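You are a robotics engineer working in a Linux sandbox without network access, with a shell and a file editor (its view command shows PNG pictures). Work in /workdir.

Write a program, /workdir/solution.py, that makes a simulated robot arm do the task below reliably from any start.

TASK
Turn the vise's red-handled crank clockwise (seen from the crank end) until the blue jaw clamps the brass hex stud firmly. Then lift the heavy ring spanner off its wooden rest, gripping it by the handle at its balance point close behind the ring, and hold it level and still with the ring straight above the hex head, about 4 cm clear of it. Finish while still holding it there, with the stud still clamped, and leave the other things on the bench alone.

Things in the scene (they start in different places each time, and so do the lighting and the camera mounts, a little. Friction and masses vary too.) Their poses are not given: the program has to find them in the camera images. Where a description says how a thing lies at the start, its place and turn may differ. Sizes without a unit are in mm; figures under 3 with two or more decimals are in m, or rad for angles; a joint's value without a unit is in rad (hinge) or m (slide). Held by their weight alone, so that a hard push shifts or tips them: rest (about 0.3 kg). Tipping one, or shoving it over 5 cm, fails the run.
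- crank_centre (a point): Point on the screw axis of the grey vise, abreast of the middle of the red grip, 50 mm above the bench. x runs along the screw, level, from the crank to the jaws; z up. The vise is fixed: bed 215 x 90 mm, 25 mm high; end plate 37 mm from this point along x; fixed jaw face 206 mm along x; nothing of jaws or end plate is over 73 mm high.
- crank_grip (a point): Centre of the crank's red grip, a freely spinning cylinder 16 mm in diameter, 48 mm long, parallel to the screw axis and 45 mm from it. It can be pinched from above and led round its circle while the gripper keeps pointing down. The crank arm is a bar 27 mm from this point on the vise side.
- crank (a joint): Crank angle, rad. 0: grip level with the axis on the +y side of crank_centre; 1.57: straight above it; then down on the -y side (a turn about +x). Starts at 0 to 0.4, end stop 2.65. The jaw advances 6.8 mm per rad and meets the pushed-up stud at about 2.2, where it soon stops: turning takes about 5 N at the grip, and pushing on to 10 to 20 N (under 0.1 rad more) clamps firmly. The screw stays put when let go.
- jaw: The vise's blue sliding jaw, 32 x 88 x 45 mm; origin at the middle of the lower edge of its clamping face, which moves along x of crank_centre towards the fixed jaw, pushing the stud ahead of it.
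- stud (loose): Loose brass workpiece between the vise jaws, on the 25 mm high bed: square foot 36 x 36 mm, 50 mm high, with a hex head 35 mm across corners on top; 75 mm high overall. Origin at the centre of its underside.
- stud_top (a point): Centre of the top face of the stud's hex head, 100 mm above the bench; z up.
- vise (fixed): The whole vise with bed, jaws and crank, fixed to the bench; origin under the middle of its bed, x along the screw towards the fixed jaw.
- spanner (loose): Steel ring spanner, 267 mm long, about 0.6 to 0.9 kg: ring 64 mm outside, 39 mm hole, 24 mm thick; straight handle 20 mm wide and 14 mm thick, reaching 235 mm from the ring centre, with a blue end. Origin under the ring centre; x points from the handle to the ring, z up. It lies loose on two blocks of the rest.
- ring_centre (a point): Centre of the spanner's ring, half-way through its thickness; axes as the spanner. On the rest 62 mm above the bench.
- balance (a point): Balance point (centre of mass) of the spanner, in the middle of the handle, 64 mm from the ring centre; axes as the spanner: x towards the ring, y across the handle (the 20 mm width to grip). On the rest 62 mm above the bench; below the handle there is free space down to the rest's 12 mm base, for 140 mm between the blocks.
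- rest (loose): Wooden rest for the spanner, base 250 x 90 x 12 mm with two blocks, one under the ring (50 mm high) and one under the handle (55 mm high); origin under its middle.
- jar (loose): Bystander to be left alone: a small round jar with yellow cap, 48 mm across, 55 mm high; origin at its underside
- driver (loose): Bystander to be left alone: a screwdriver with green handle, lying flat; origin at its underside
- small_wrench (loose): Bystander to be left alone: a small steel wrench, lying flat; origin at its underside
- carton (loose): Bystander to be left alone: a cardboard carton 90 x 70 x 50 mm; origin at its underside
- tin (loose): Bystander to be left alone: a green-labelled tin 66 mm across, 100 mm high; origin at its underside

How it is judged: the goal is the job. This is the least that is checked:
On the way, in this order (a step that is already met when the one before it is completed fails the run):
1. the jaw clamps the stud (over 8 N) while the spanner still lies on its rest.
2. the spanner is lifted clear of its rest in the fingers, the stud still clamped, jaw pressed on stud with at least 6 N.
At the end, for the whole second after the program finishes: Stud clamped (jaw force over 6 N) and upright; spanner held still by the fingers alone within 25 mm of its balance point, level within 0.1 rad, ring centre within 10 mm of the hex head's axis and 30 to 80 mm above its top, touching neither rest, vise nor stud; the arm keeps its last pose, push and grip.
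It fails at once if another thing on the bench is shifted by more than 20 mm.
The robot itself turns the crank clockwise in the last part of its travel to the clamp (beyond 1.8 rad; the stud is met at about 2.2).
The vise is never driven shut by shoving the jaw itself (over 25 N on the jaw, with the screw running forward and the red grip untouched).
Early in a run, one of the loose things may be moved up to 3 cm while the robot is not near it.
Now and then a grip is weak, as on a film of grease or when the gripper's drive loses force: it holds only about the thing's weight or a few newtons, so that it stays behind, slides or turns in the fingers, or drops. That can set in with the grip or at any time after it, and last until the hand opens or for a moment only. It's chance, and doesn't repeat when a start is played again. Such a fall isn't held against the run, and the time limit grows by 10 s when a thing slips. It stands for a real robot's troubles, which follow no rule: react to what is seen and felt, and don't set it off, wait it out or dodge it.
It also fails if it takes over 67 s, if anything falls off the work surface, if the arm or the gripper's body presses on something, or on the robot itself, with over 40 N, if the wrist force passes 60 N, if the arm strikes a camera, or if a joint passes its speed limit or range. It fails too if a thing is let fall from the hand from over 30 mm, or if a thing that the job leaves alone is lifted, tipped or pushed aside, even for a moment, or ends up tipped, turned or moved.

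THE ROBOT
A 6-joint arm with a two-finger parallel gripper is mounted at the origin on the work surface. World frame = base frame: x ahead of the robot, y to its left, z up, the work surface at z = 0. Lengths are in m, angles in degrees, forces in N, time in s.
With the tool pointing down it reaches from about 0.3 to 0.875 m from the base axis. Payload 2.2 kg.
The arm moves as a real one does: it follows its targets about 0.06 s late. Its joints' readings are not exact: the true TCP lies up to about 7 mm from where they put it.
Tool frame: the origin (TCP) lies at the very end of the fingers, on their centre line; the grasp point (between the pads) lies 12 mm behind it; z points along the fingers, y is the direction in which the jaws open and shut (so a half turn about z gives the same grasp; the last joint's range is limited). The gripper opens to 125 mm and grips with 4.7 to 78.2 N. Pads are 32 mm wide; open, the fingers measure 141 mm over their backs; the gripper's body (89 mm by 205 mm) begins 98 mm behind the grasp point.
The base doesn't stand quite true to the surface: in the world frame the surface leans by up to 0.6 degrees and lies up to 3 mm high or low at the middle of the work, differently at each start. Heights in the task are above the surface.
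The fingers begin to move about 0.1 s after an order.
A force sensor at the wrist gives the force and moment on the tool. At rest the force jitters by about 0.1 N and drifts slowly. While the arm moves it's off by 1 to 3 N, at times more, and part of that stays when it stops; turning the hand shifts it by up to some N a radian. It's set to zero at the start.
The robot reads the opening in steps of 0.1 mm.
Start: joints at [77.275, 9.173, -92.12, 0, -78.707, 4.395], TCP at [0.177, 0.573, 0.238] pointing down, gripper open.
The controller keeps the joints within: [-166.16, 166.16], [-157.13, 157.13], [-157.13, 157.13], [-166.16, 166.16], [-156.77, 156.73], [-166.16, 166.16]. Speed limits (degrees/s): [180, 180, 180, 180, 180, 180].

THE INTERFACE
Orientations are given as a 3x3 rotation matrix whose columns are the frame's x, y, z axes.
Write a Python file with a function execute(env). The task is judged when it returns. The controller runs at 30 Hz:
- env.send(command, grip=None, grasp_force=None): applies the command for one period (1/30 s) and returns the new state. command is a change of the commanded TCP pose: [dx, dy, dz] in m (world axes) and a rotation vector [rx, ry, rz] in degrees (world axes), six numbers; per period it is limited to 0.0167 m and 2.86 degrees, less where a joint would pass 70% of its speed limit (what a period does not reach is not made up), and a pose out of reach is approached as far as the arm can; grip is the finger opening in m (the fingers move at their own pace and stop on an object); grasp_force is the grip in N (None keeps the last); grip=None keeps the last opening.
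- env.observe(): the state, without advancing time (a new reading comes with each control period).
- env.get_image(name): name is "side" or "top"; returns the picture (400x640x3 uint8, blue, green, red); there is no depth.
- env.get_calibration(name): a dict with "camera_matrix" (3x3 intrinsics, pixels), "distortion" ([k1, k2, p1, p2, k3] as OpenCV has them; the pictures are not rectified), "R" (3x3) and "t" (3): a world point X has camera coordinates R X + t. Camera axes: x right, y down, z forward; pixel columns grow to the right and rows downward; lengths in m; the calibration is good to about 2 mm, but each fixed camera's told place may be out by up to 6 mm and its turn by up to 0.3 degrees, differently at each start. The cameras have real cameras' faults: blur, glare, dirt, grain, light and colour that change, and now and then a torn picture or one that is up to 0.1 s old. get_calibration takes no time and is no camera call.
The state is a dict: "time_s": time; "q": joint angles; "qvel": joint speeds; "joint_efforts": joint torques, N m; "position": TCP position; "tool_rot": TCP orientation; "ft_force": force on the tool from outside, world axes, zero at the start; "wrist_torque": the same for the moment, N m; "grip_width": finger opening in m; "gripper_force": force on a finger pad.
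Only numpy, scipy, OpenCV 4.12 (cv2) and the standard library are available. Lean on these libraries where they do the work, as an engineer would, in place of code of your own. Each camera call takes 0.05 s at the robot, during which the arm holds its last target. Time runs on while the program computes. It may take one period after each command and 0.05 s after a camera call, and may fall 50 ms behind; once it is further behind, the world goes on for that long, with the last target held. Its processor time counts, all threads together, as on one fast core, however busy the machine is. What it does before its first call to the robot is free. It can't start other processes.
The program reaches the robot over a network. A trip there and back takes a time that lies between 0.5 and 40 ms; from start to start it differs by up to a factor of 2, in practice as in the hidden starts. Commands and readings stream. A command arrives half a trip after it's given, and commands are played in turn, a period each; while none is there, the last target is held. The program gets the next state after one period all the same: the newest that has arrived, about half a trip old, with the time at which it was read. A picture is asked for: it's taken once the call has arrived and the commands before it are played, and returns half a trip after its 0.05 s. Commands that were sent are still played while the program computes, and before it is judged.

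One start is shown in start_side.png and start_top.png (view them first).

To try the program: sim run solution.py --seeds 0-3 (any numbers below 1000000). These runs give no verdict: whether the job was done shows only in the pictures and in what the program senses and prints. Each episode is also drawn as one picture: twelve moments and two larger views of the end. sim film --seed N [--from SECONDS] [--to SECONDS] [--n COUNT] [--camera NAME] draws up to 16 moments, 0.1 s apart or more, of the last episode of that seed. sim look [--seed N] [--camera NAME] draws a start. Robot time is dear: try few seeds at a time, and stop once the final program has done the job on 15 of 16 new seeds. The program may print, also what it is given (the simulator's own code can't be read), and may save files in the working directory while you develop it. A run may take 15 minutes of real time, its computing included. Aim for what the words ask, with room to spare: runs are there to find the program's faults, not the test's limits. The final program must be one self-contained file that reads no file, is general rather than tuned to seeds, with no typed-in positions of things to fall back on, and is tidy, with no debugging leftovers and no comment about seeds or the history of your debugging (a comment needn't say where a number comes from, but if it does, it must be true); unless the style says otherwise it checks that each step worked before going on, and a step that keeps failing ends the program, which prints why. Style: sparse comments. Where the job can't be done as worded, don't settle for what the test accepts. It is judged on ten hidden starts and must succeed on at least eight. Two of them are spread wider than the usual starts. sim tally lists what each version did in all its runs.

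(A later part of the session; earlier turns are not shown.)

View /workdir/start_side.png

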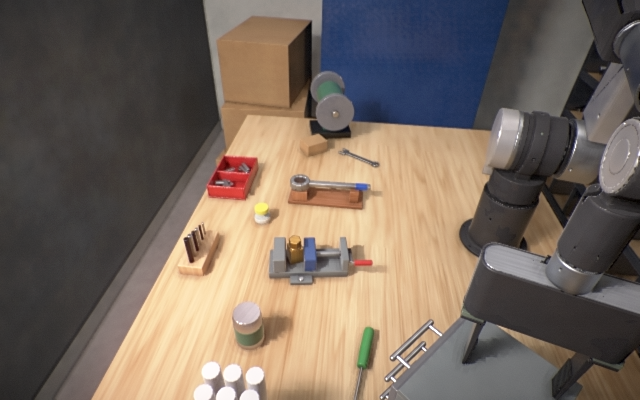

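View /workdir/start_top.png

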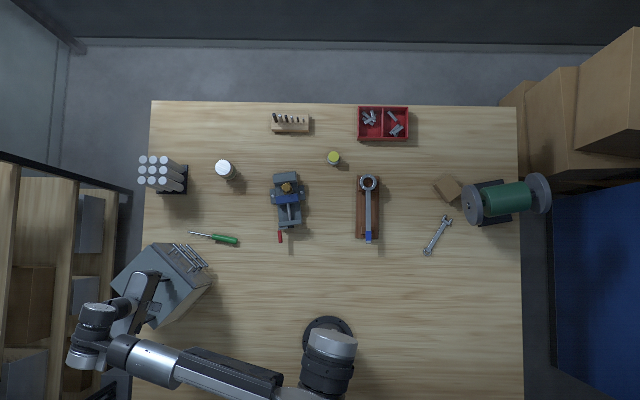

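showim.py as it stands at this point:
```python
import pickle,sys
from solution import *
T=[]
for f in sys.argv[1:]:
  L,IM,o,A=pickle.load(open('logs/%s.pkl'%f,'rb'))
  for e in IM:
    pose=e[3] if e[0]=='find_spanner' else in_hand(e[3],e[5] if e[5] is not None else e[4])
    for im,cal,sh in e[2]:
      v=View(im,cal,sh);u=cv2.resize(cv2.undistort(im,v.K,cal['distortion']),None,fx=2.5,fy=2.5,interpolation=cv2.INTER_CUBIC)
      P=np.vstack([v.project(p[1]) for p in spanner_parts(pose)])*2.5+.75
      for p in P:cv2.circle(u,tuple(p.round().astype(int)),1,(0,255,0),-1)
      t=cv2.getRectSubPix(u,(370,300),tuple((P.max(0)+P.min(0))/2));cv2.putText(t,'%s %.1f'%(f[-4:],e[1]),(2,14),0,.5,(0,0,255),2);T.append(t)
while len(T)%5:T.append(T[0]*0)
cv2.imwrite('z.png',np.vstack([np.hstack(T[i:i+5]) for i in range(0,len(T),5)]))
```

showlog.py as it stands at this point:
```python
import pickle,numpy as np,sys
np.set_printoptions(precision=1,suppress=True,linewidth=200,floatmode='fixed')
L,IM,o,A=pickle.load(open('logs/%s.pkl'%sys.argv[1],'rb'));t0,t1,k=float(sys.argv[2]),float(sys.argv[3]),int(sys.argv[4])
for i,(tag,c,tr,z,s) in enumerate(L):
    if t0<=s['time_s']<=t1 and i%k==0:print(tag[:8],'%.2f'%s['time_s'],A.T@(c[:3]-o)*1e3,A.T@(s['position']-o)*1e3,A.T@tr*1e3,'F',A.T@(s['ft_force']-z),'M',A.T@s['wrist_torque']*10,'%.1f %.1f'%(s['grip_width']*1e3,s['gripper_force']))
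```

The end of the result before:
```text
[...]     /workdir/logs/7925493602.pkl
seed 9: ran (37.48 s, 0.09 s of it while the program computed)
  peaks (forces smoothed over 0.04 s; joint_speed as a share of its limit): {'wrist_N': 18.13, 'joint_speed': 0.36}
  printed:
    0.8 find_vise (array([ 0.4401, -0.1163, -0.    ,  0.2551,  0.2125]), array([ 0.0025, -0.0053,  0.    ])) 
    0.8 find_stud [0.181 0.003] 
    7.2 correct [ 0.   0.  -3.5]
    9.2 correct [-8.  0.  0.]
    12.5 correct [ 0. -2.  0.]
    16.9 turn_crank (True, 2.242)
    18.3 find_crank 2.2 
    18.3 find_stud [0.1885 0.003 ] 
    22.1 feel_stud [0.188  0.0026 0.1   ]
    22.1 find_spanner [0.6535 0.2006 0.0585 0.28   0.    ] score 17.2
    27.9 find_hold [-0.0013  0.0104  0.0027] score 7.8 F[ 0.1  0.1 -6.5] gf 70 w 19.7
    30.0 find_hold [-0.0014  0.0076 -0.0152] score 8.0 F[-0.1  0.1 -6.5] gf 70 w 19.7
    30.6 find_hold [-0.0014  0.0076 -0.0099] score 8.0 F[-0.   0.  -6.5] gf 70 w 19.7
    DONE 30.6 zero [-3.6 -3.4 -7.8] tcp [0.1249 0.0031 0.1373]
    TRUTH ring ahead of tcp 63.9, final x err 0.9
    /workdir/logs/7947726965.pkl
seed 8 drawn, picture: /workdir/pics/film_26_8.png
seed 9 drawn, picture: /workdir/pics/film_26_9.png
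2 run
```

View /workdir/pics/film_23_11.png

```bash
cd /workdir; python3 showim.py 8195105476 7947726965 2368392198; python3 showlog.py 8187425544 9 21 5;  python3 showlog.py 8195105476 27 36 5; python3 showlog.py 2368392198 48.5 51 2
```

View /workdir/z.png

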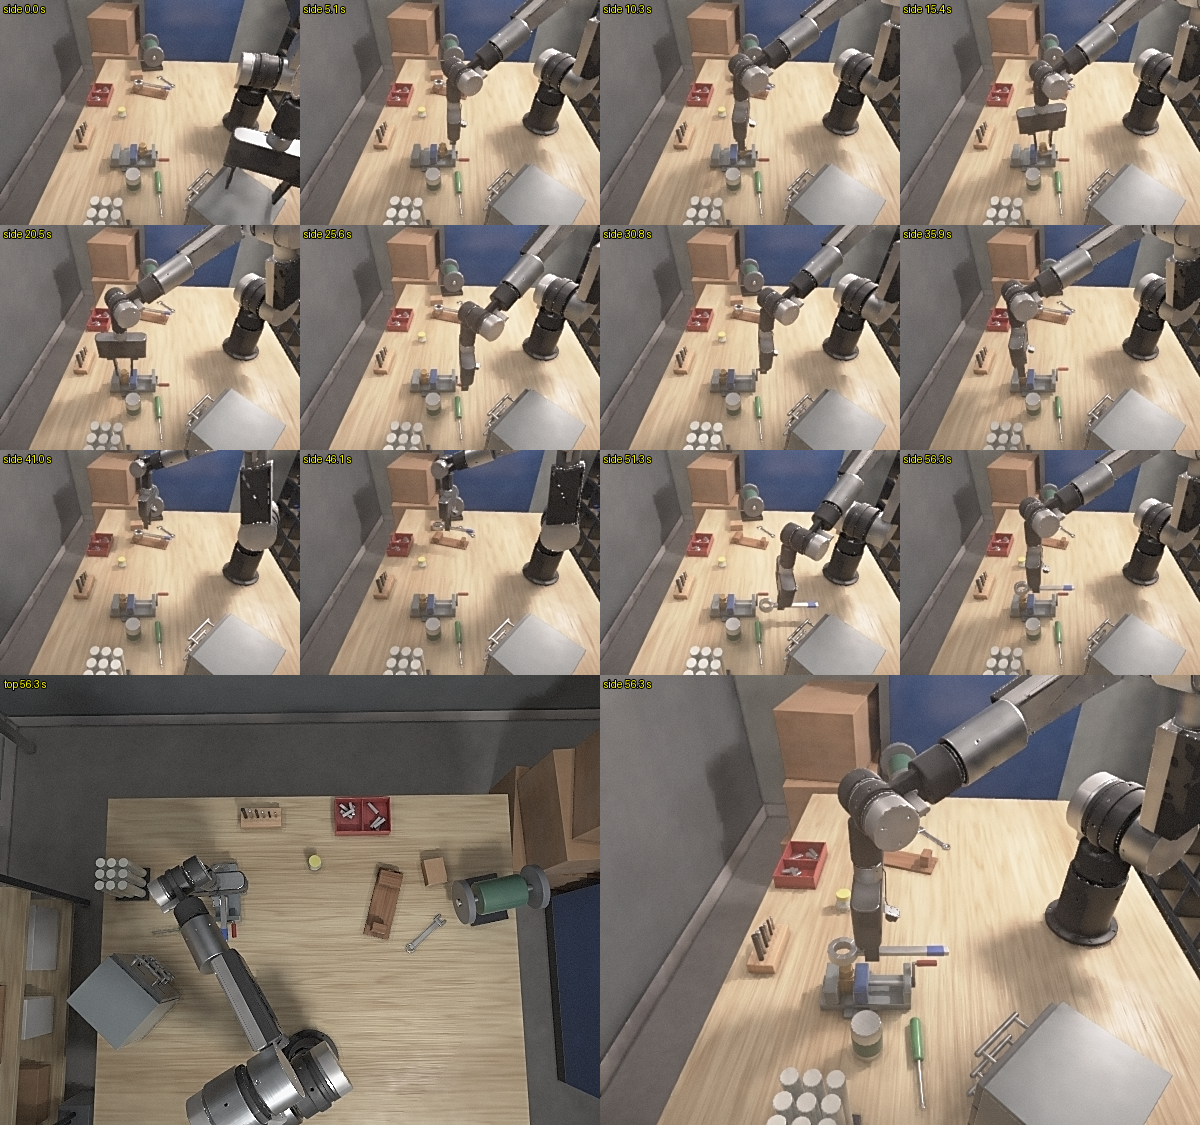

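```text
reseat_s 9.13 [ 45.8 -21.5 112.0] [ 29.2 -23.7 110.2] [-0.8 -0.1 -1.3] F [-1.7 -0.7  0.1] M [-0.2  0.7  0.1] 43.8 0.0
reseat_s 9.30 [ 83.6 -15.1 112.0] [ 70.9 -16.2 109.0] [-0.8 -0.1 -1.3] F [ 0.2  1.0 -0.1] M [ 0.2 -1.2 -0.0] 70.7 0.0
reseat_s 9.47 [ 95.5 -13.3 112.0] [ 94.9 -13.2 107.7] [-0.9 -0.2 -0.2] F [ 2.4  0.9 -1.0] M [ 0.5 -2.9 -0.1] 72.0 0.0
reseat_s 9.63 [ 95.5 -13.3 112.0] [ 94.6 -13.4 112.5] [-0.2 -0.2  1.7] F [-0.1  0.4  0.6] M [-0.3 -0.4 -0.0] 72.0 0.0
reseat_s 9.80 [ 95.5 -13.3 112.0] [ 94.9 -13.3 113.3] [ 0.2 -0.3  0.9] F [-0.6  0.3 -0.1] M [-0.3 -0.1 -0.0] 72.0 0.0
reseat_s 9.97 [ 95.5 -13.3 112.0] [ 95.7 -13.7 113.2] [ 0.4 -0.2  0.0] F [-0.6  0.4  0.3] M [-0.3  0.0  0.0] 72.0 0.0
reseat_s 10.13 [ 95.5 -13.3 111.5] [ 96.1 -13.5 112.1] [ 0.2 -0.0 -0.4] F [-0.2  0.5  0.0] M [-0.2 -0.1 -0.0] 72.0 0.0
reseat_s 10.30 [ 95.5 -13.3 103.7] [ 98.4 -12.4 109.0] [-0.7 -0.2 -0.7] F [0.6 0.4 1.2] M [ 0.2 -0.8 -0.0] 72.0 0.0
reseat_s 10.47 [ 95.5 -13.3  94.6] [ 94.3 -14.4  96.5] [-1.6 -0.3 -0.8] F [-0.3  0.5 -0.6] M [-0.4  0.5  0.1] 72.0 0.0
reseat_s 10.63 [ 95.5 -13.3  85.4] [ 95.7 -13.7  88.7] [-1.0  0.3  0.1] F [-0.1  0.5  0.3] M [ 0.1 -0.3  0.1] 72.0 0.0
reseat_s 10.80 [ 95.5 -13.3  76.3] [ 95.4 -13.4  79.7] [-1.2  0.4  0.2] F [-0.5  0.4  0.0] M [-0.1 -0.0 -0.1] 72.0 0.0
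reseat_s 10.97 [ 95.5 -13.3  67.1] [ 95.2 -13.1  70.6] [-1.0  0.4  0.3] F [0.1 0.5 0.2] M [-0.1 -0.0  0.1] 72.0 0.0
reseat_s 11.13 [ 95.5 -13.3  60.0] [ 95.3 -13.0  61.6] [-0.9  0.2  0.4] F [-0.0  0.6 -0.3] M [ 0.0 -0.3  0.1] 72.0 0.0
reseat_s 11.30 [ 95.5 -13.3  60.0] [ 95.3 -13.0  60.2] [-0.3  0.2  0.7] F [0.8 0.9 0.8] M [ 0.5 -0.9 -0.1] 72.0 0.0
reseat_s 11.47 [ 95.5 -13.3  60.0] [ 95.0 -13.2  59.9] [-0.3  0.2  0.7] F [-0.2  0.6 -0.1] M [-0.1 -0.1 -0.1] 62.6 0.0
reseat_s 11.63 [ 95.5 -13.3  60.0] [ 95.6 -13.3  60.2] [-0.3  0.2  0.7] F [ 0.3 -0.1  0.7] M [-1.9 -0.5 -0.2] 45.0 6.0
reseat_s 11.80 [ 95.5 -13.3  60.0] [ 95.6 -13.1  60.3] [-0.3  0.2  0.7] F [-0.4  0.3 -0.2] M [-0.5  0.3  0.0] 48.2 0.0
reseat_s 11.97 [ 95.5 -13.3  60.0] [ 96.1 -12.8  60.7] [-0.5  0.1  0.5] F [-0.4  0.5  0.1] M [-0.1 -0.1 -0.2] 56.8 0.0
reseat_s 12.13 [ 95.5 -13.3  60.0] [ 96.4 -12.7  61.2] [-0.9 -0.3 -0.1] F [-0.1  0.7  0.6] M [-0.1 -0.3  0.0] 57.0 0.0
reseat_s 12.30 [ 95.5 -13.3  60.0] [ 95.7 -13.0  60.9] [-1.2 -0.5 -0.6] F [-0.3  0.3 -0.1] M [-0.0 -0.1  0.1] 57.0 0.0
reseat_s 12.47 [ 95.5 -13.3  60.0] [ 95.4 -13.4  60.3] [-1.2 -0.5 -0.6] F [-0.4  0.6  0.5] M [ 0.5  0.4 -0.2] 41.0 6.0
reseat_s 12.63 [ 95.5 -13.3  60.0] [ 95.4 -13.5  60.3] [-1.2 -0.5 -0.6] F [-0.6  1.4  1.9] M [ 2.4  1.0 -0.1] 41.0 6.0
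reseat_s 12.80 [ 95.5 -13.3  60.0] [ 94.8 -14.3  59.5] [-1.2 -0.5 -0.6] F [-0.4  0.1 -0.3] M [-0.2  0.1 -0.0] 51.9 0.0
reseat_s 12.97 [ 95.5 -13.3  69.5] [ 93.6 -14.9  60.8] [-1.0 -0.2 -0.4] F [ 0.1  0.6 -2.2] M [ 0.2 -0.1  0.1] 57.8 0.0
reseat_s 13.13 [ 95.5 -13.3  83.0] [ 96.1 -13.5  81.5] [-0.9 -0.1 -0.4] F [-0.6  0.2  2.2] M [ 0.1 -0.3 -0.0] 59.9 0.0
reseat_s 13.30 [ 95.5 -13.3  83.0] [ 95.7 -13.8  83.6] [-2.1 -0.4 -1.9] F [-0.7 -0.2 -0.8] M [-0.5  0.3 -0.1] 60.0 0.0
reseat_s 13.47 [ 95.5 -13.3  83.0] [ 94.3 -14.5  82.0] [-1.6  0.2 -1.7] F [-0.2  0.5  0.1] M [-0.1 -0.3 -0.0] 60.0 0.0
reseat_s 13.63 [ 95.5 -13.3  83.0] [ 94.3 -14.4  81.3] [-0.7  0.9 -0.7] F [-0.5 -0.0 -0.2] M [-0.0 -0.0  0.0] 60.0 0.0
reseat_s 13.80 [ 95.5 -13.3  83.0] [ 95.6 -13.4  82.6] [-0.4  1.3 -0.0] F [-0.6  0.7  0.5] M [-0.1 -0.0 -0.0] 60.0 0.0
reseat_s 13.97 [ 95.5 -13.3  83.0] [ 95.4 -13.4  82.5] [-0.5  1.4  0.3] F [ 0.4  0.5 -0.2] M [ 0.2 -0.1  0.0] 60.0 0.0
reseat_s 14.13 [ 95.5 -13.3  83.0] [ 95.3 -13.4  82.5] [-0.4  1.4  0.6] F [-0.2  0.4 -0.3] M [-0.0  0.1  0.1] 60.0 0.0
reseat_s 14.30 [ 95.5 -13.3  83.0] [ 95.1 -13.4  82.5] [-0.2  1.4  0.9] F [-0.1  0.4 -0.1] M [-0.0  0.3  0.0] 60.0 0.0
reseat_s 14.47 [ 95.5 -13.3  83.0] [ 95.3 -13.2  82.8] [0.0 1.4 1.2] F [-0.4  0.3 -0.0] M [ 0.1  0.1 -0.1] 60.0 0.0
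reseat_s 14.63 [ 95.5 -13.3  83.0] [ 95.4 -13.0  82.9] [0.1 1.3 1.2] F [0.1 0.3 0.0] M [0.2 0.1 0.0] 60.0 0.0
reseat_s 14.80 [ 95.5 -13.3  83.0] [ 95.3 -12.9  82.9] [0.2 1.0 1.3] F [-0.1  0.4 -0.0] M [ 0.2  0.1 -0.1] 60.0 0.0
reseat_s 14.97 [ 95.5 -13.3  83.0] [ 95.3 -12.8  82.9] [0.3 0.7 1.3] F [0.5 0.3 0.1] M [0.1 0.2 0.1] 60.0 0.0
reseat_s 15.13 [ 95.5 -13.3  83.0] [ 95.3 -12.8  82.9] [0.5 0.4 1.4] F [-0.0  0.2  0.3] M [0.3 0.1 0.1] 60.0 0.0
reseat_s 15.30 [ 95.5 -13.3  83.0] [ 95.3 -13.3  83.1] [0.6 0.2 1.4] F [-0.1  0.1 -0.1] M [-0.2  0.5  0.1] 60.0 0.0
reseat_s 15.47 [ 95.5 -13.3  83.0] [ 96.5 -13.1  84.2] [0.6 0.2 1.4] F [-0.0  0.1 -0.0] M [0.1 0.1 0.2] 50.6 0.0
reseat_s 15.63 [ 95.5 -13.3  83.0] [ 96.4 -13.2  84.3] [0.6 0.2 1.4] F [-0.1  0.4 -0.4] M [ 0.6 -0.1  0.1] 34.3 10.0
reseat_s 15.80 [ 95.5 -13.3  83.0] [ 96.3 -13.2  84.3] [0.6 0.2 1.4] F [-0.5  0.4 -0.4] M [ 0.4  1.2 -0.0] 33.7 50.0
reseat_s 15.97 [ 95.5 -13.3  93.0] [ 94.2 -14.2  86.0] [0.2 0.1 0.8] F [ 0.1 -0.2 -6.9] M [-0.2  0.7 -0.0] 33.7 50.0
reseat_s 16.13 [ 95.5 -13.3 115.9] [ 95.9 -13.4 108.0] [0.2 0.1 0.8] F [ 0.4 -0.1 -4.7] M [ 0.2 -0.4 -0.1] 33.7 50.0
reseat_s 16.30 [ 95.5 -13.3 135.2] [ 97.6 -12.5 133.2] [0.2 0.1 0.8] F [ 0.0 -0.5 -2.9] M [0.0 0.4 0.0] 33.7 50.0
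reseat_s 16.47 [ 97.2 -13.1 139.0] [ 97.4 -12.6 141.1] [-0.9 -0.3 -1.0] F [-0.3  0.4 -3.3] M [-0.1 -0.2 -0.0] 33.7 50.0
reseat_s 16.63 [115.0 -10.4 139.0] [103.9 -12.3 137.0] [-1.3 -0.5 -1.5] F [-2.1  0.3 -5.1] M [-0.6  3.1 -0.1] 33.7 50.0
reseat_s 16.80 [144.1  -6.7 139.0] [132.5  -8.1 137.1] [-1.3 -0.5 -1.5] F [-0.5  0.0 -4.6] M [0.2 0.4 0.0] 33.7 50.0
reseat_s 16.97 [170.3  -3.8 139.0] [162.0  -5.1 135.8] [-1.3 -0.5 -1.5] F [ 0.6  0.5 -4.5] M [ 0.2 -1.1 -0.0] 33.7 50.0
reseat_s 17.13 [180.8  -2.8 139.0] [179.5  -3.9 135.1] [-1.5 -0.3 -0.5] F [ 2.2  0.1 -5.2] M [ 0.4 -2.9 -0.2] 33.7 50.0
reseat_s 17.30 [180.8  -2.8 139.0] [179.3  -3.6 138.5] [-1.0  0.3  1.3] F [-0.7  0.6 -4.4] M [0.9 0.9 0.0] 33.7 50.0
reseat_s 17.47 [180.8  -2.8 139.0] [180.9  -2.9 140.6] [-0.6  0.9  0.9] F [-0.2  0.1 -4.4] M [0.3 0.3 0.1] 33.7 50.0
reseat_s 17.63 [180.8  -2.8 139.0] [180.6  -2.4 140.4] [-0.6  0.8 -0.1] F [-0.0 -0.0 -4.6] M [ 0.1  0.6 -0.1] 33.7 50.0
reseat_s 17.80 [180.8  -2.8 139.0] [181.2  -2.1 139.6] [-0.6  0.4 -0.9] F [ 0.1  0.1 -4.4] M [ 0.0  0.2 -0.1] 33.7 50.0
reseat_s 17.97 [180.8  -2.8 138.0] [181.3  -2.1 138.9] [-1.0 -0.1 -1.1] F [-0.0  0.1 -4.0] M [-0.0  0.2  0.1] 33.7 50.0
reseat_s 18.13 [180.8  -2.8 131.7] [180.8  -2.3 134.0] [-1.1 -0.5 -1.0] F [ 0.1  0.1 -4.0] M [ 0.3 -0.4 -0.1] 33.7 50.0
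reseat_s 18.30 [180.8  -2.8 125.0] [179.7  -2.8 126.3] [-0.7 -0.6 -0.3] F [-0.5 -0.1 -4.7] M [-0.2  0.4  0.0] 33.7 50.0
reseat_s 18.47 [180.8  -2.8 118.3] [181.2  -2.8 121.0] [-0.4 -0.8  0.2] F [-0.0  0.2 -4.3] M [ 0.0 -0.2 -0.0] 33.7 50.0
reseat_s 18.63 [180.8  -2.8 111.7] [180.8  -3.4 114.2] [-0.6 -0.6  0.2] F [-0.6  0.1 -4.5] M [-0.1  0.5  0.1] 33.7 50.0
reseat_s 18.80 [180.8  -2.8 105.0] [181.0  -3.4 107.6] [-0.6 -0.2  0.3] F [-0.0  0.1 -4.3] M [-0.3  0.2  0.1] 33.7 50.0
reseat_s 18.97 [180.8  -2.8  98.3] [181.1  -3.4 101.0] [-0.8  0.2  0.2] F [-0.2  0.3 -4.0] M [0.0 0.1 0.0] 33.7 50.0
reseat_s 19.13 [180.8  -2.8  91.7] [181.0  -3.4  94.3] [-0.9  0.5  0.2] F [-0.0  0.3 -4.0] M [ 0.1  0.2 -0.3] 33.7 50.0
reseat_s 19.30 [180.8  -2.8  89.0] [180.2  -3.2  88.3] [-1.0  0.8  0.2] F [ 0.3  0.4 -5.2] M [0.3 0.1 0.1] 33.7 50.0
reseat_s 19.47 [180.8  -2.8  89.0] [180.6  -2.4  89.1] [-0.7  0.8  0.5] F [ 0.0  0.4 -3.8] M [ 0.2 -0.1 -0.2] 33.7 50.0
reseat_s 19.63 [180.8  -2.8  87.2] [180.6  -2.4  88.8] [-0.2  0.7  0.6] F [ 0.5  0.2 -3.9] M [ 0.3 -0.7  0.1] 33.7 50.0
reseat_s 19.80 [180.8  -2.8  84.7] [181.1  -2.2  86.3] [-0.2  0.3  0.2] F [ 0.0 -0.1 -4.8] M [-0.3  0.6  0.1] 33.7 50.0
reseat_s 19.97 [180.8  -2.8  82.2] [182.2  -1.7  84.4] [-0.8 -0.3 -0.4] F [-0.3  0.7  1.9] M [ 1.7 -0.7 -0.0] 33.7 50.0
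reseat_s 20.13 [182.3  -1.7  84.3] [182.3  -1.8  84.3] [-2.3 -1.4 -1.9] F [0.7 0.4 2.8] M [ 1.2 -0.7  0.0] 33.7 50.0
reseat_s 20.30 [182.3  -1.7  84.3] [180.6  -2.8  82.5] [-2.3 -1.4 -1.9] F [-0.4 -0.1 -0.3] M [-0.1  0.5 -0.1] 50.5 0.0
survey 20.47 [182.3  -1.7  87.5] [180.6  -3.2  82.6] [-1.9 -1.1 -1.5] F [0.2 0.2 0.1] M [ 0.2 -0.2  0.0] 59.7 0.0
survey 20.63 [182.3  -1.7 113.1] [177.4  -4.3  97.2] [-1.9 -1.1 -1.5] F [-0.3 -1.1 -2.2] M [-0.5  0.7  0.0] 60.0 0.0
survey 20.80 [182.1  -1.8 125.0] [184.6  -1.1 128.1] [-2.1 -1.1 -1.9] F [0.3 0.5 3.4] M [ 0.3 -0.3 -0.0] 60.0 0.0
survey 20.97 [174.6  -2.8 126.8] [175.8  -5.1 122.3] [-2.7 -1.0 -3.2] F [-0.1 -0.0 -0.9] M [-0.5  0.1  0.1] 60.0 0.0
pick_spa 27.08 [126.7 563.8  84.0] [127.7 563.4  86.0] [-1.3  0.1  0.1] F [0.0 0.1 0.3] M [-0.2 -0.0  0.1] 50.0 0.0
pick_spa 27.25 [126.7 563.8  84.0] [126.2 563.5  84.2] [-1.4  0.5 -0.5] F [-0.1  0.0 -0.5] M [-0.1  0.0  0.3] 50.0 0.0
pick_spa 27.42 [126.7 563.8  80.7] [127.0 564.6  83.7] [-1.3  0.3 -0.8] F [-0.1  0.2  0.7] M [-0.1 -0.1  0.2] 50.0 0.0
pick_spa 27.58 [126.7 563.8  74.0] [126.1 563.9  75.6] [-1.5 -0.3 -1.1] F [-0.6 -0.2 -0.5] M [0.0 0.0 0.1] 50.0 0.0
pick_spa 27.75 [126.7 563.8  67.3] [126.1 563.9  69.1] [-0.8 -0.2 -0.2] F [-0.2  0.1  0.0] M [-0.0 -0.1  0.0] 50.0 0.0
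pick_spa 27.92 [126.7 563.8  60.7] [126.7 564.3  63.3] [-0.7 -0.5  0.0] F [-0.2 -0.2  0.3] M [-0.0 -0.3  0.2] 50.0 0.0
pick_spa 28.08 [126.7 563.8  54.0] [126.3 563.9  56.4] [-0.5 -0.7  0.1] F [-0.2  0.2 -0.1] M [ 0.1 -0.2  0.1] 50.0 0.0
pick_spa 28.25 [126.7 563.8  48.0] [127.0 563.4  50.0] [-0.5 -0.7  0.2] F [ 0.1 -0.0  0.2] M [ 0.0 -0.4  0.1] 50.0 0.0
pick_spa 28.42 [126.7 563.8  48.0] [126.7 563.2  47.9] [-0.4 -0.3  0.4] F [0.3 0.3 0.5] M [ 0.1 -0.4  0.1] 50.0 0.0
pick_spa 28.58 [126.7 563.8  48.0] [126.3 562.9  47.5] [-0.3  0.1  0.5] F [-0.1 -0.2 -0.3] M [-0.0  0.2  0.0] 50.0 0.0
pick_spa 28.75 [126.7 563.8  48.0] [127.1 563.5  48.3] [-0.3  0.1  0.5] F [-0.0 -0.1 -0.2] M [-0.1 -0.1  0.1] 40.7 0.0
pick_spa 28.92 [126.7 563.8  48.0] [127.1 563.6  48.3] [-0.3  0.1  0.5] F [ 0.1  0.7 -1.3] M [-0.3 -1.0  0.7] 20.0 15.0
pick_spa 29.08 [126.7 563.8  48.0] [127.0 563.5  48.4] [-0.3  0.1  0.5] F [-0.3  0.5 -2.0] M [-0.5  0.1  0.3] 19.7 70.0
pick_spa 29.25 [126.7 563.8  48.0] [127.0 563.5  48.4] [-0.3  0.1  0.5] F [-0.4  0.1 -2.6] M [-0.8  0.5  0.3] 19.7 70.0
carry 29.42 [126.7 563.8  57.2] [125.8 562.8  49.2] [-0.5  0.2  0.4] F [ 0.6  0.6 -8.9] M [ 0.5 -1.3  0.0] 19.7 70.0
carry 29.58 [126.7 563.8  81.2] [126.0 563.0  70.3] [-0.5  0.2  0.4] F [ 0.3  0.3 -7.7] M [ 0.1 -0.8 -0.1] 19.7 70.0
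carry 29.75 [126.7 563.8 109.9] [127.7 564.8 102.3] [-0.5  0.2  0.4] F [ 0.3 -0.4 -6.3] M [-0.3 -0.4  0.1] 19.7 70.0
carry 29.92 [126.7 563.8 131.5] [127.7 564.8 127.9] [-0.5  0.2  0.4] F [-0.1 -0.7 -5.3] M [-0.3 -0.2  0.0] 19.7 70.0
inspect 30.08 [126.7 563.8 137.5] [127.8 564.9 139.0] [-0.9 -0.2 -0.7] F [ 0.3  0.3 -5.1] M [ 0.0 -1.0 -0.0] 19.7 70.0
inspect 30.25 [126.7 563.8 137.5] [125.7 563.5 136.8] [-1.1 -0.6 -1.2] F [-0.5 -0.4 -7.0] M [-1.0  0.6  0.1] 19.7 70.0
inspect 30.57 [126.7 563.8 137.5] [125.9 563.4 136.5] [-0.6 -0.5 -0.8] F [ 0.0 -0.1 -6.7] M [-0.1 -0.6  0.0] 19.7 70.0
carry 30.74 [126.3 563.8 140.0] [126.0 563.5 136.7] [-0.3 -0.4 -0.4] F [-0.3  0.2 -7.9] M [-0.0 -0.3  0.1] 19.7 70.0
carry 30.91 [125.1 564.0 147.3] [126.4 564.0 145.5] [-0.1 -0.2  0.2] F [ 0.1 -0.1 -6.1] M [-0.2 -0.7  0.1] 19.7 70.0
carry 31.07 [125.1 564.0 142.1] [126.4 564.4 147.6] [-1.3 -0.5 -0.4] F [-0.4 -0.1 -4.9] M [-0.5  0.1  0.0] 19.7 70.0
carry 31.24 [125.1 564.0 122.5] [126.1 564.2 132.4] [-1.3 -0.5 -0.4] F [ 1.0  0.7 -5.0] M [ 0.1 -1.4  0.1] 19.7 70.0
carry 31.41 [125.1 564.0  98.1] [124.0 563.0 105.1] [-1.3 -0.5 -0.4] F [-0.7 -0.6 -6.4] M [-0.5 -0.5  0.1] 19.7 70.0
carry 31.57 [125.1 564.0  80.8] [123.7 562.8  83.4] [-1.3 -0.5 -0.4] F [-0.4 -0.7 -7.0] M [-0.2 -0.9  0.2] 19.7 70.0
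put_back 31.74 [125.1 564.0  77.7] [123.9 562.9  76.5] [-0.6  0.2  0.7] F [ 0.2 -0.2 -7.3] M [-0.1 -0.9  0.0] 19.7 70.0
put_back 31.91 [125.1 564.0  77.7] [126.1 564.3  78.7] [-0.5  0.5  0.8] F [ 0.0 -0.1 -5.8] M [-0.3 -0.7 -0.0] 19.7 70.0
put_back 32.08 [125.1 564.0  77.7] [125.8 564.2  78.4] [-1.1  0.3  0.2] F [-0.1 -0.4 -6.6] M [-0.7 -0.4  0.2] 19.7 70.0
put_back 32.24 [125.1 564.0  76.4] [125.2 564.5  78.3] [-1.5 -0.1 -0.4] F [-0.1 -0.3 -5.8] M [-0.3 -0.3  0.1] 19.7 70.0
put_back 32.41 [125.1 564.0  72.2] [124.9 564.4  74.5] [-1.4 -0.2 -0.8] F [ 0.3  0.2 -6.1] M [-0.1 -1.0  0.0] 19.7 70.0
put_back 32.58 [125.1 564.0  68.1] [124.4 564.0  69.0] [-1.2 -0.4 -0.9] F [-0.1  0.1 -6.9] M [-0.5 -0.5 -0.0] 19.7 70.0
put_back 32.74 [125.1 564.0  63.9] [124.8 564.3  65.1] [-0.8 -0.4 -0.4] F [-0.1  0.2 -6.5] M [-0.3 -0.9  0.2] 19.7 70.0
put_back 32.91 [125.1 564.0  59.7] [124.9 564.3  61.2] [-0.7 -0.6 -0.2] F [-0.2  0.0 -6.5] M [-0.3 -0.9 -0.0] 19.7 70.0
put_back 33.08 [125.1 564.0  55.6] [124.8 564.1  57.0] [-0.5 -0.8 -0.1] F [-0.4 -0.2 -6.4] M [ 0.0 -0.7  0.1] 19.7 70.0
put_back 33.24 [125.1 564.0  51.4] [125.4 563.6  53.0] [-0.5 -0.7  0.0] F [-0.1 -0.0 -6.3] M [-0.3 -1.0  0.1] 19.7 70.0
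put_back 33.41 [125.1 564.0  47.2] [125.3 563.6  49.0] [-0.7 -0.4  0.0] F [-1.7  0.2 -2.1] M [-1.3 -1.6 -0.0] 19.7 70.0
put_back 33.58 [125.1 564.0  47.2] [126.6 564.2  48.8] [-0.7 -0.4  0.0] F [-0.8 -0.5  0.4] M [-3.9 -3.8 -0.7] 19.7 70.0
 33.74 [126.6 564.2  48.8] [126.2 564.2  48.3] [-2.2 -0.6 -1.5] F [ 0.4  0.0 -0.2] M [-0.2 -0.6  0.4] 29.0 0.0
survey 33.91 [126.6 564.2  49.6] [125.6 563.9  47.8] [-2.1 -0.5 -1.4] F [ 0.1 -0.1 -0.2] M [-0.2 -0.3  0.2] 49.2 0.0
survey 34.08 [126.6 564.2  75.1] [121.0 560.8  56.0] [-2.0 -0.5 -1.3] F [-1.0 -0.7 -4.4] M [-1.2  0.7  0.2] 50.0 0.0
survey 34.24 [126.6 564.2 112.4] [125.6 564.1  99.5] [-2.0 -0.5 -1.3] F [0.7 0.3 1.5] M [-0.2 -0.6  0.1] 50.0 0.0
survey 34.41 [126.6 563.8 125.0] [127.3 565.4 126.5] [-2.0 -0.6 -1.6] F [0.0 0.2 2.7] M [ 0.0 -0.6  0.0] 50.0 0.0
survey 34.58 [127.7 550.1 126.5] [123.8 557.1 122.1] [-2.2 -1.1 -2.3] F [-0.8  1.3 -1.0] M [0.7 0.3 0.0] 50.0 0.0
survey 34.74 [128.9 517.7 129.8] [126.3 530.3 125.6] [-2.2 -1.1 -2.3] F [0.8 0.8 0.7] M [ 0.7 -0.5  0.1] 50.0 0.0
survey 34.91 [127.4 469.4 135.0] [126.7 486.6 131.0] [-2.2 -1.1 -2.3] F [-0.1  1.1  0.2] M [ 0.6 -0.6  0.2] 50.0 0.0
survey 35.08 [119.8 409.5 141.6] [121.8 429.9 137.6] [-2.2 -1.1 -2.3] F [ 0.1  0.3 -0.8] M [ 0.2 -0.8  0.0] 50.0 0.0
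survey 35.24 [103.3 343.5 149.4] [109.2 365.2 145.5] [-2.2 -1.1 -2.3] F [ 0.7 -1.2 -1.2] M [-0.0 -1.0  0.1] 50.0 0.0
survey 35.41 [ 77.0 277.6 157.9] [ 87.0 298.4 154.3] [-2.2 -1.1 -2.3] F [ 0.7 -0.3 -0.1] M [-0.4 -0.7  0.3] 50.0 0.0
survey 35.58 [ 41.9 217.5 166.8] [ 54.6 235.5 163.4] [-2.2 -1.1 -2.3] F [ 0.3  0.3 -0.5] M [-0.6 -0.5  0.0] 50.0 0.0
survey 35.74 [  1.3 167.3 175.4] [ 15.3 181.4 172.4] [-2.2 -1.1 -2.3] F [-0.3 -2.0 -0.9] M [-0.7 -0.3  0.1] 50.0 0.0
survey 35.91 [-40.4 129.0 183.4] [-26.7 138.9 180.8] [-2.2 -1.1 -2.3] F [-0.1 -0.7 -0.8] M [-0.9  0.1  0.2] 50.0 0.0
inspect 48.56 [124.0  -8.9 137.5] [124.1  -6.2 134.3] [10.4 -3.8 12.0] F [ 0.1  0.4 -5.9] M [-0.6  3.5  0.4] 19.7 69.6
inspect 48.62 [124.0  -8.9 137.5] [124.2  -6.9 134.5] [10.3 -4.4 12.0] F [-0.1  0.1 -5.9] M [-1.0  3.4  0.4] 19.7 69.6
inspect 48.69 [124.0  -8.9 137.5] [124.2  -7.5 134.5] [10.3 -4.9 12.0] F [ 0.1  0.1 -6.1] M [-1.0  3.2  0.5] 19.7 69.6
inspect 48.76 [124.0  -8.9 137.5] [124.2  -7.9 134.4] [10.2 -5.2 12.0] F [-0.0 -0.1 -6.1] M [-1.0  3.3  0.3] 19.7 69.6
inspect 48.83 [124.0  -8.9 137.5] [124.1  -8.2 134.4] [10.2 -5.5 12.0] F [ 0.0  0.1 -6.2] M [-1.0  3.3  0.3] 19.7 69.6
inspect 48.89 [124.0  -8.9 137.5] [124.1  -8.4 134.4] [10.2 -5.7 12.0] F [-0.1  0.1 -5.9] M [-0.9  3.3  0.5] 19.7 69.6
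inspect 48.96 [124.0  -8.9 137.5] [124.1  -8.6 134.4] [10.2 -5.8 12.0] F [-0.1  0.1 -6.0] M [-1.0  3.3  0.6] 19.7 69.6
inspect 49.02 [124.0  -8.9 137.5] [124.1  -8.7 134.4] [10.1 -5.9 12.0] F [-0.1  0.2 -6.0] M [-0.8  3.3  0.4] 19.7 69.6
inspect 49.09 [124.0  -8.9 137.5] [124.0  -8.7 134.4] [10.1 -5.9 12.0] F [-0.1  0.1 -6.1] M [-1.1  3.3  0.5] 19.7 69.6
inspect 49.16 [124.0  -8.9 137.5] [124.0  -8.8 134.4] [10.1 -6.0 12.0] F [-0.1  0.3 -6.0] M [-0.9  3.3  0.4] 19.7 69.6
inspect 49.23 [124.0  -8.9 137.5] [124.0  -8.8 134.4] [10.1 -6.0 12.0] F [ 0.0  0.3 -6.0] M [-0.9  3.4  0.5] 19.7 69.6
inspect 49.45 [124.0  -8.9 137.5] [124.0  -8.8 134.4] [10.1 -6.0 12.0] F [-0.2  0.3 -6.0] M [-1.0  3.5  0.5] 19.7 69.6
carry 49.52 [124.3  -8.9 137.5] [124.0  -8.9 134.4] [10.1 -6.0 12.0] F [-0.1  0.3 -6.1] M [-0.8  3.2  0.6] 19.7 69.6
carry 49.58 [125.2  -8.9 137.5] [124.2  -8.9 134.5] [10.1 -6.0 12.0] F [-0.7  0.5 -5.8] M [-0.5  4.2  0.6] 19.7 69.6
inspect 49.65 [125.2  -8.9 137.5] [125.2  -9.2 134.4] [10.2 -6.0 12.0] F [ 0.9  0.2 -6.3] M [-1.2  1.8  0.4] 19.7 69.6
inspect 49.72 [125.2  -8.9 137.5] [125.1  -9.3 134.4] [10.2 -5.9 12.0] F [-0.4  0.3 -6.0] M [-0.9  3.9  0.5] 19.7 69.6
inspect 49.78 [125.2  -8.9 137.5] [125.2  -9.2 134.4] [10.2 -5.9 12.0] F [ 0.2  0.3 -6.1] M [-0.6  3.1  0.7] 19.7 69.6
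inspect 49.85 [125.2  -8.9 137.5] [125.2  -9.2 134.4] [10.2 -5.8 12.0] F [ 0.0  0.3 -5.8] M [-0.8  3.4  0.6] 19.7 69.6
inspect 49.92 [125.2  -8.9 137.5] [125.3  -9.3 134.4] [10.2 -5.7 12.0] F [ 0.2  0.1 -5.9] M [-0.9  3.1  0.4] 19.7 69.6
inspect 49.98 [125.2  -8.9 137.5] [125.2  -9.2 134.4] [10.2 -5.6 12.0] F [-0.2  0.3 -6.1] M [-0.7  3.4  0.6] 19.7 69.6
inspect 50.05 [125.2  -8.9 137.5] [125.2  -9.3 134.4] [10.2 -5.6 12.0] F [ 0.2  0.2 -6.1] M [-0.9  3.1  0.3] 19.7 69.6
inspect 50.12 [125.2  -8.9 137.5] [125.2  -9.2 134.4] [10.2 -5.5 12.0] F [ 0.0  0.3 -6.0] M [-0.9  3.5  0.5] 19.7 69.6
inspect 50.18 [125.2  -8.9 137.5] [125.2  -9.2 134.4] [10.2 -5.4 12.0] F [ 0.0  0.2 -6.1] M [-0.8  3.3  0.5] 19.7 69.6
inspect 50.25 [125.2  -8.9 137.5] [125.2  -9.2 134.4] [10.2 -5.3 12.0] F [ 0.0  0.2 -6.1] M [-1.0  3.3  0.3] 19.7 69.6
inspect 50.32 [125.2  -8.9 137.5] [125.2  -9.2 134.4] [10.2 -5.2 12.0] F [ 0.0  0.2 -6.0] M [-0.9  3.1  0.6] 19.7 69.6
inspect 50.38 [125.2  -8.9 137.5] [125.2  -9.2 134.4] [10.2 -5.2 12.0] F [ 0.0  0.1 -6.1] M [-0.8  3.4  0.5] 19.7 69.6
inspect 50.45 [125.2  -8.9 137.5] [125.2  -9.2 134.4] [10.3 -5.1 12.0] F [ 0.0  0.2 -6.0] M [-1.0  3.2  0.4] 19.7 69.6
inspect 50.67 [125.2  -8.9 137.5] [125.2  -9.2 134.4] [10.3 -5.1 12.0] F [-0.1  0.1 -6.1] M [-1.0  3.3  0.5] 19.7 69.6
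truth 50.74 [124.4  -8.8 137.5] [125.2  -9.2 134.4] [10.3 -5.1 12.0] F [-0.0  0.2 -6.0] M [-0.9  3.3  0.4] 19.7 69.6
truth 50.81 [118.1  -7.8 137.6] [124.9  -9.2 134.4] [10.3 -5.0 12.0] F [ 3.5 -0.8 -6.0] M [-1.9 -1.2  0.4] 19.7 69.6
truth 50.88 [105.8  -5.8 137.7] [119.3  -7.8 134.3] [10.3 -5.0 12.0] F [ 3.3 -0.8 -6.7] M [-1.7 -1.6  0.5] 19.7 69.6
truth 50.94 [ 88.3  -2.7 138.0] [106.4  -5.0 134.4] [10.3 -5.0 12.0] F [ 2.5 -0.7 -6.8] M [-1.1 -0.8  0.4] 19.7 69.6
```

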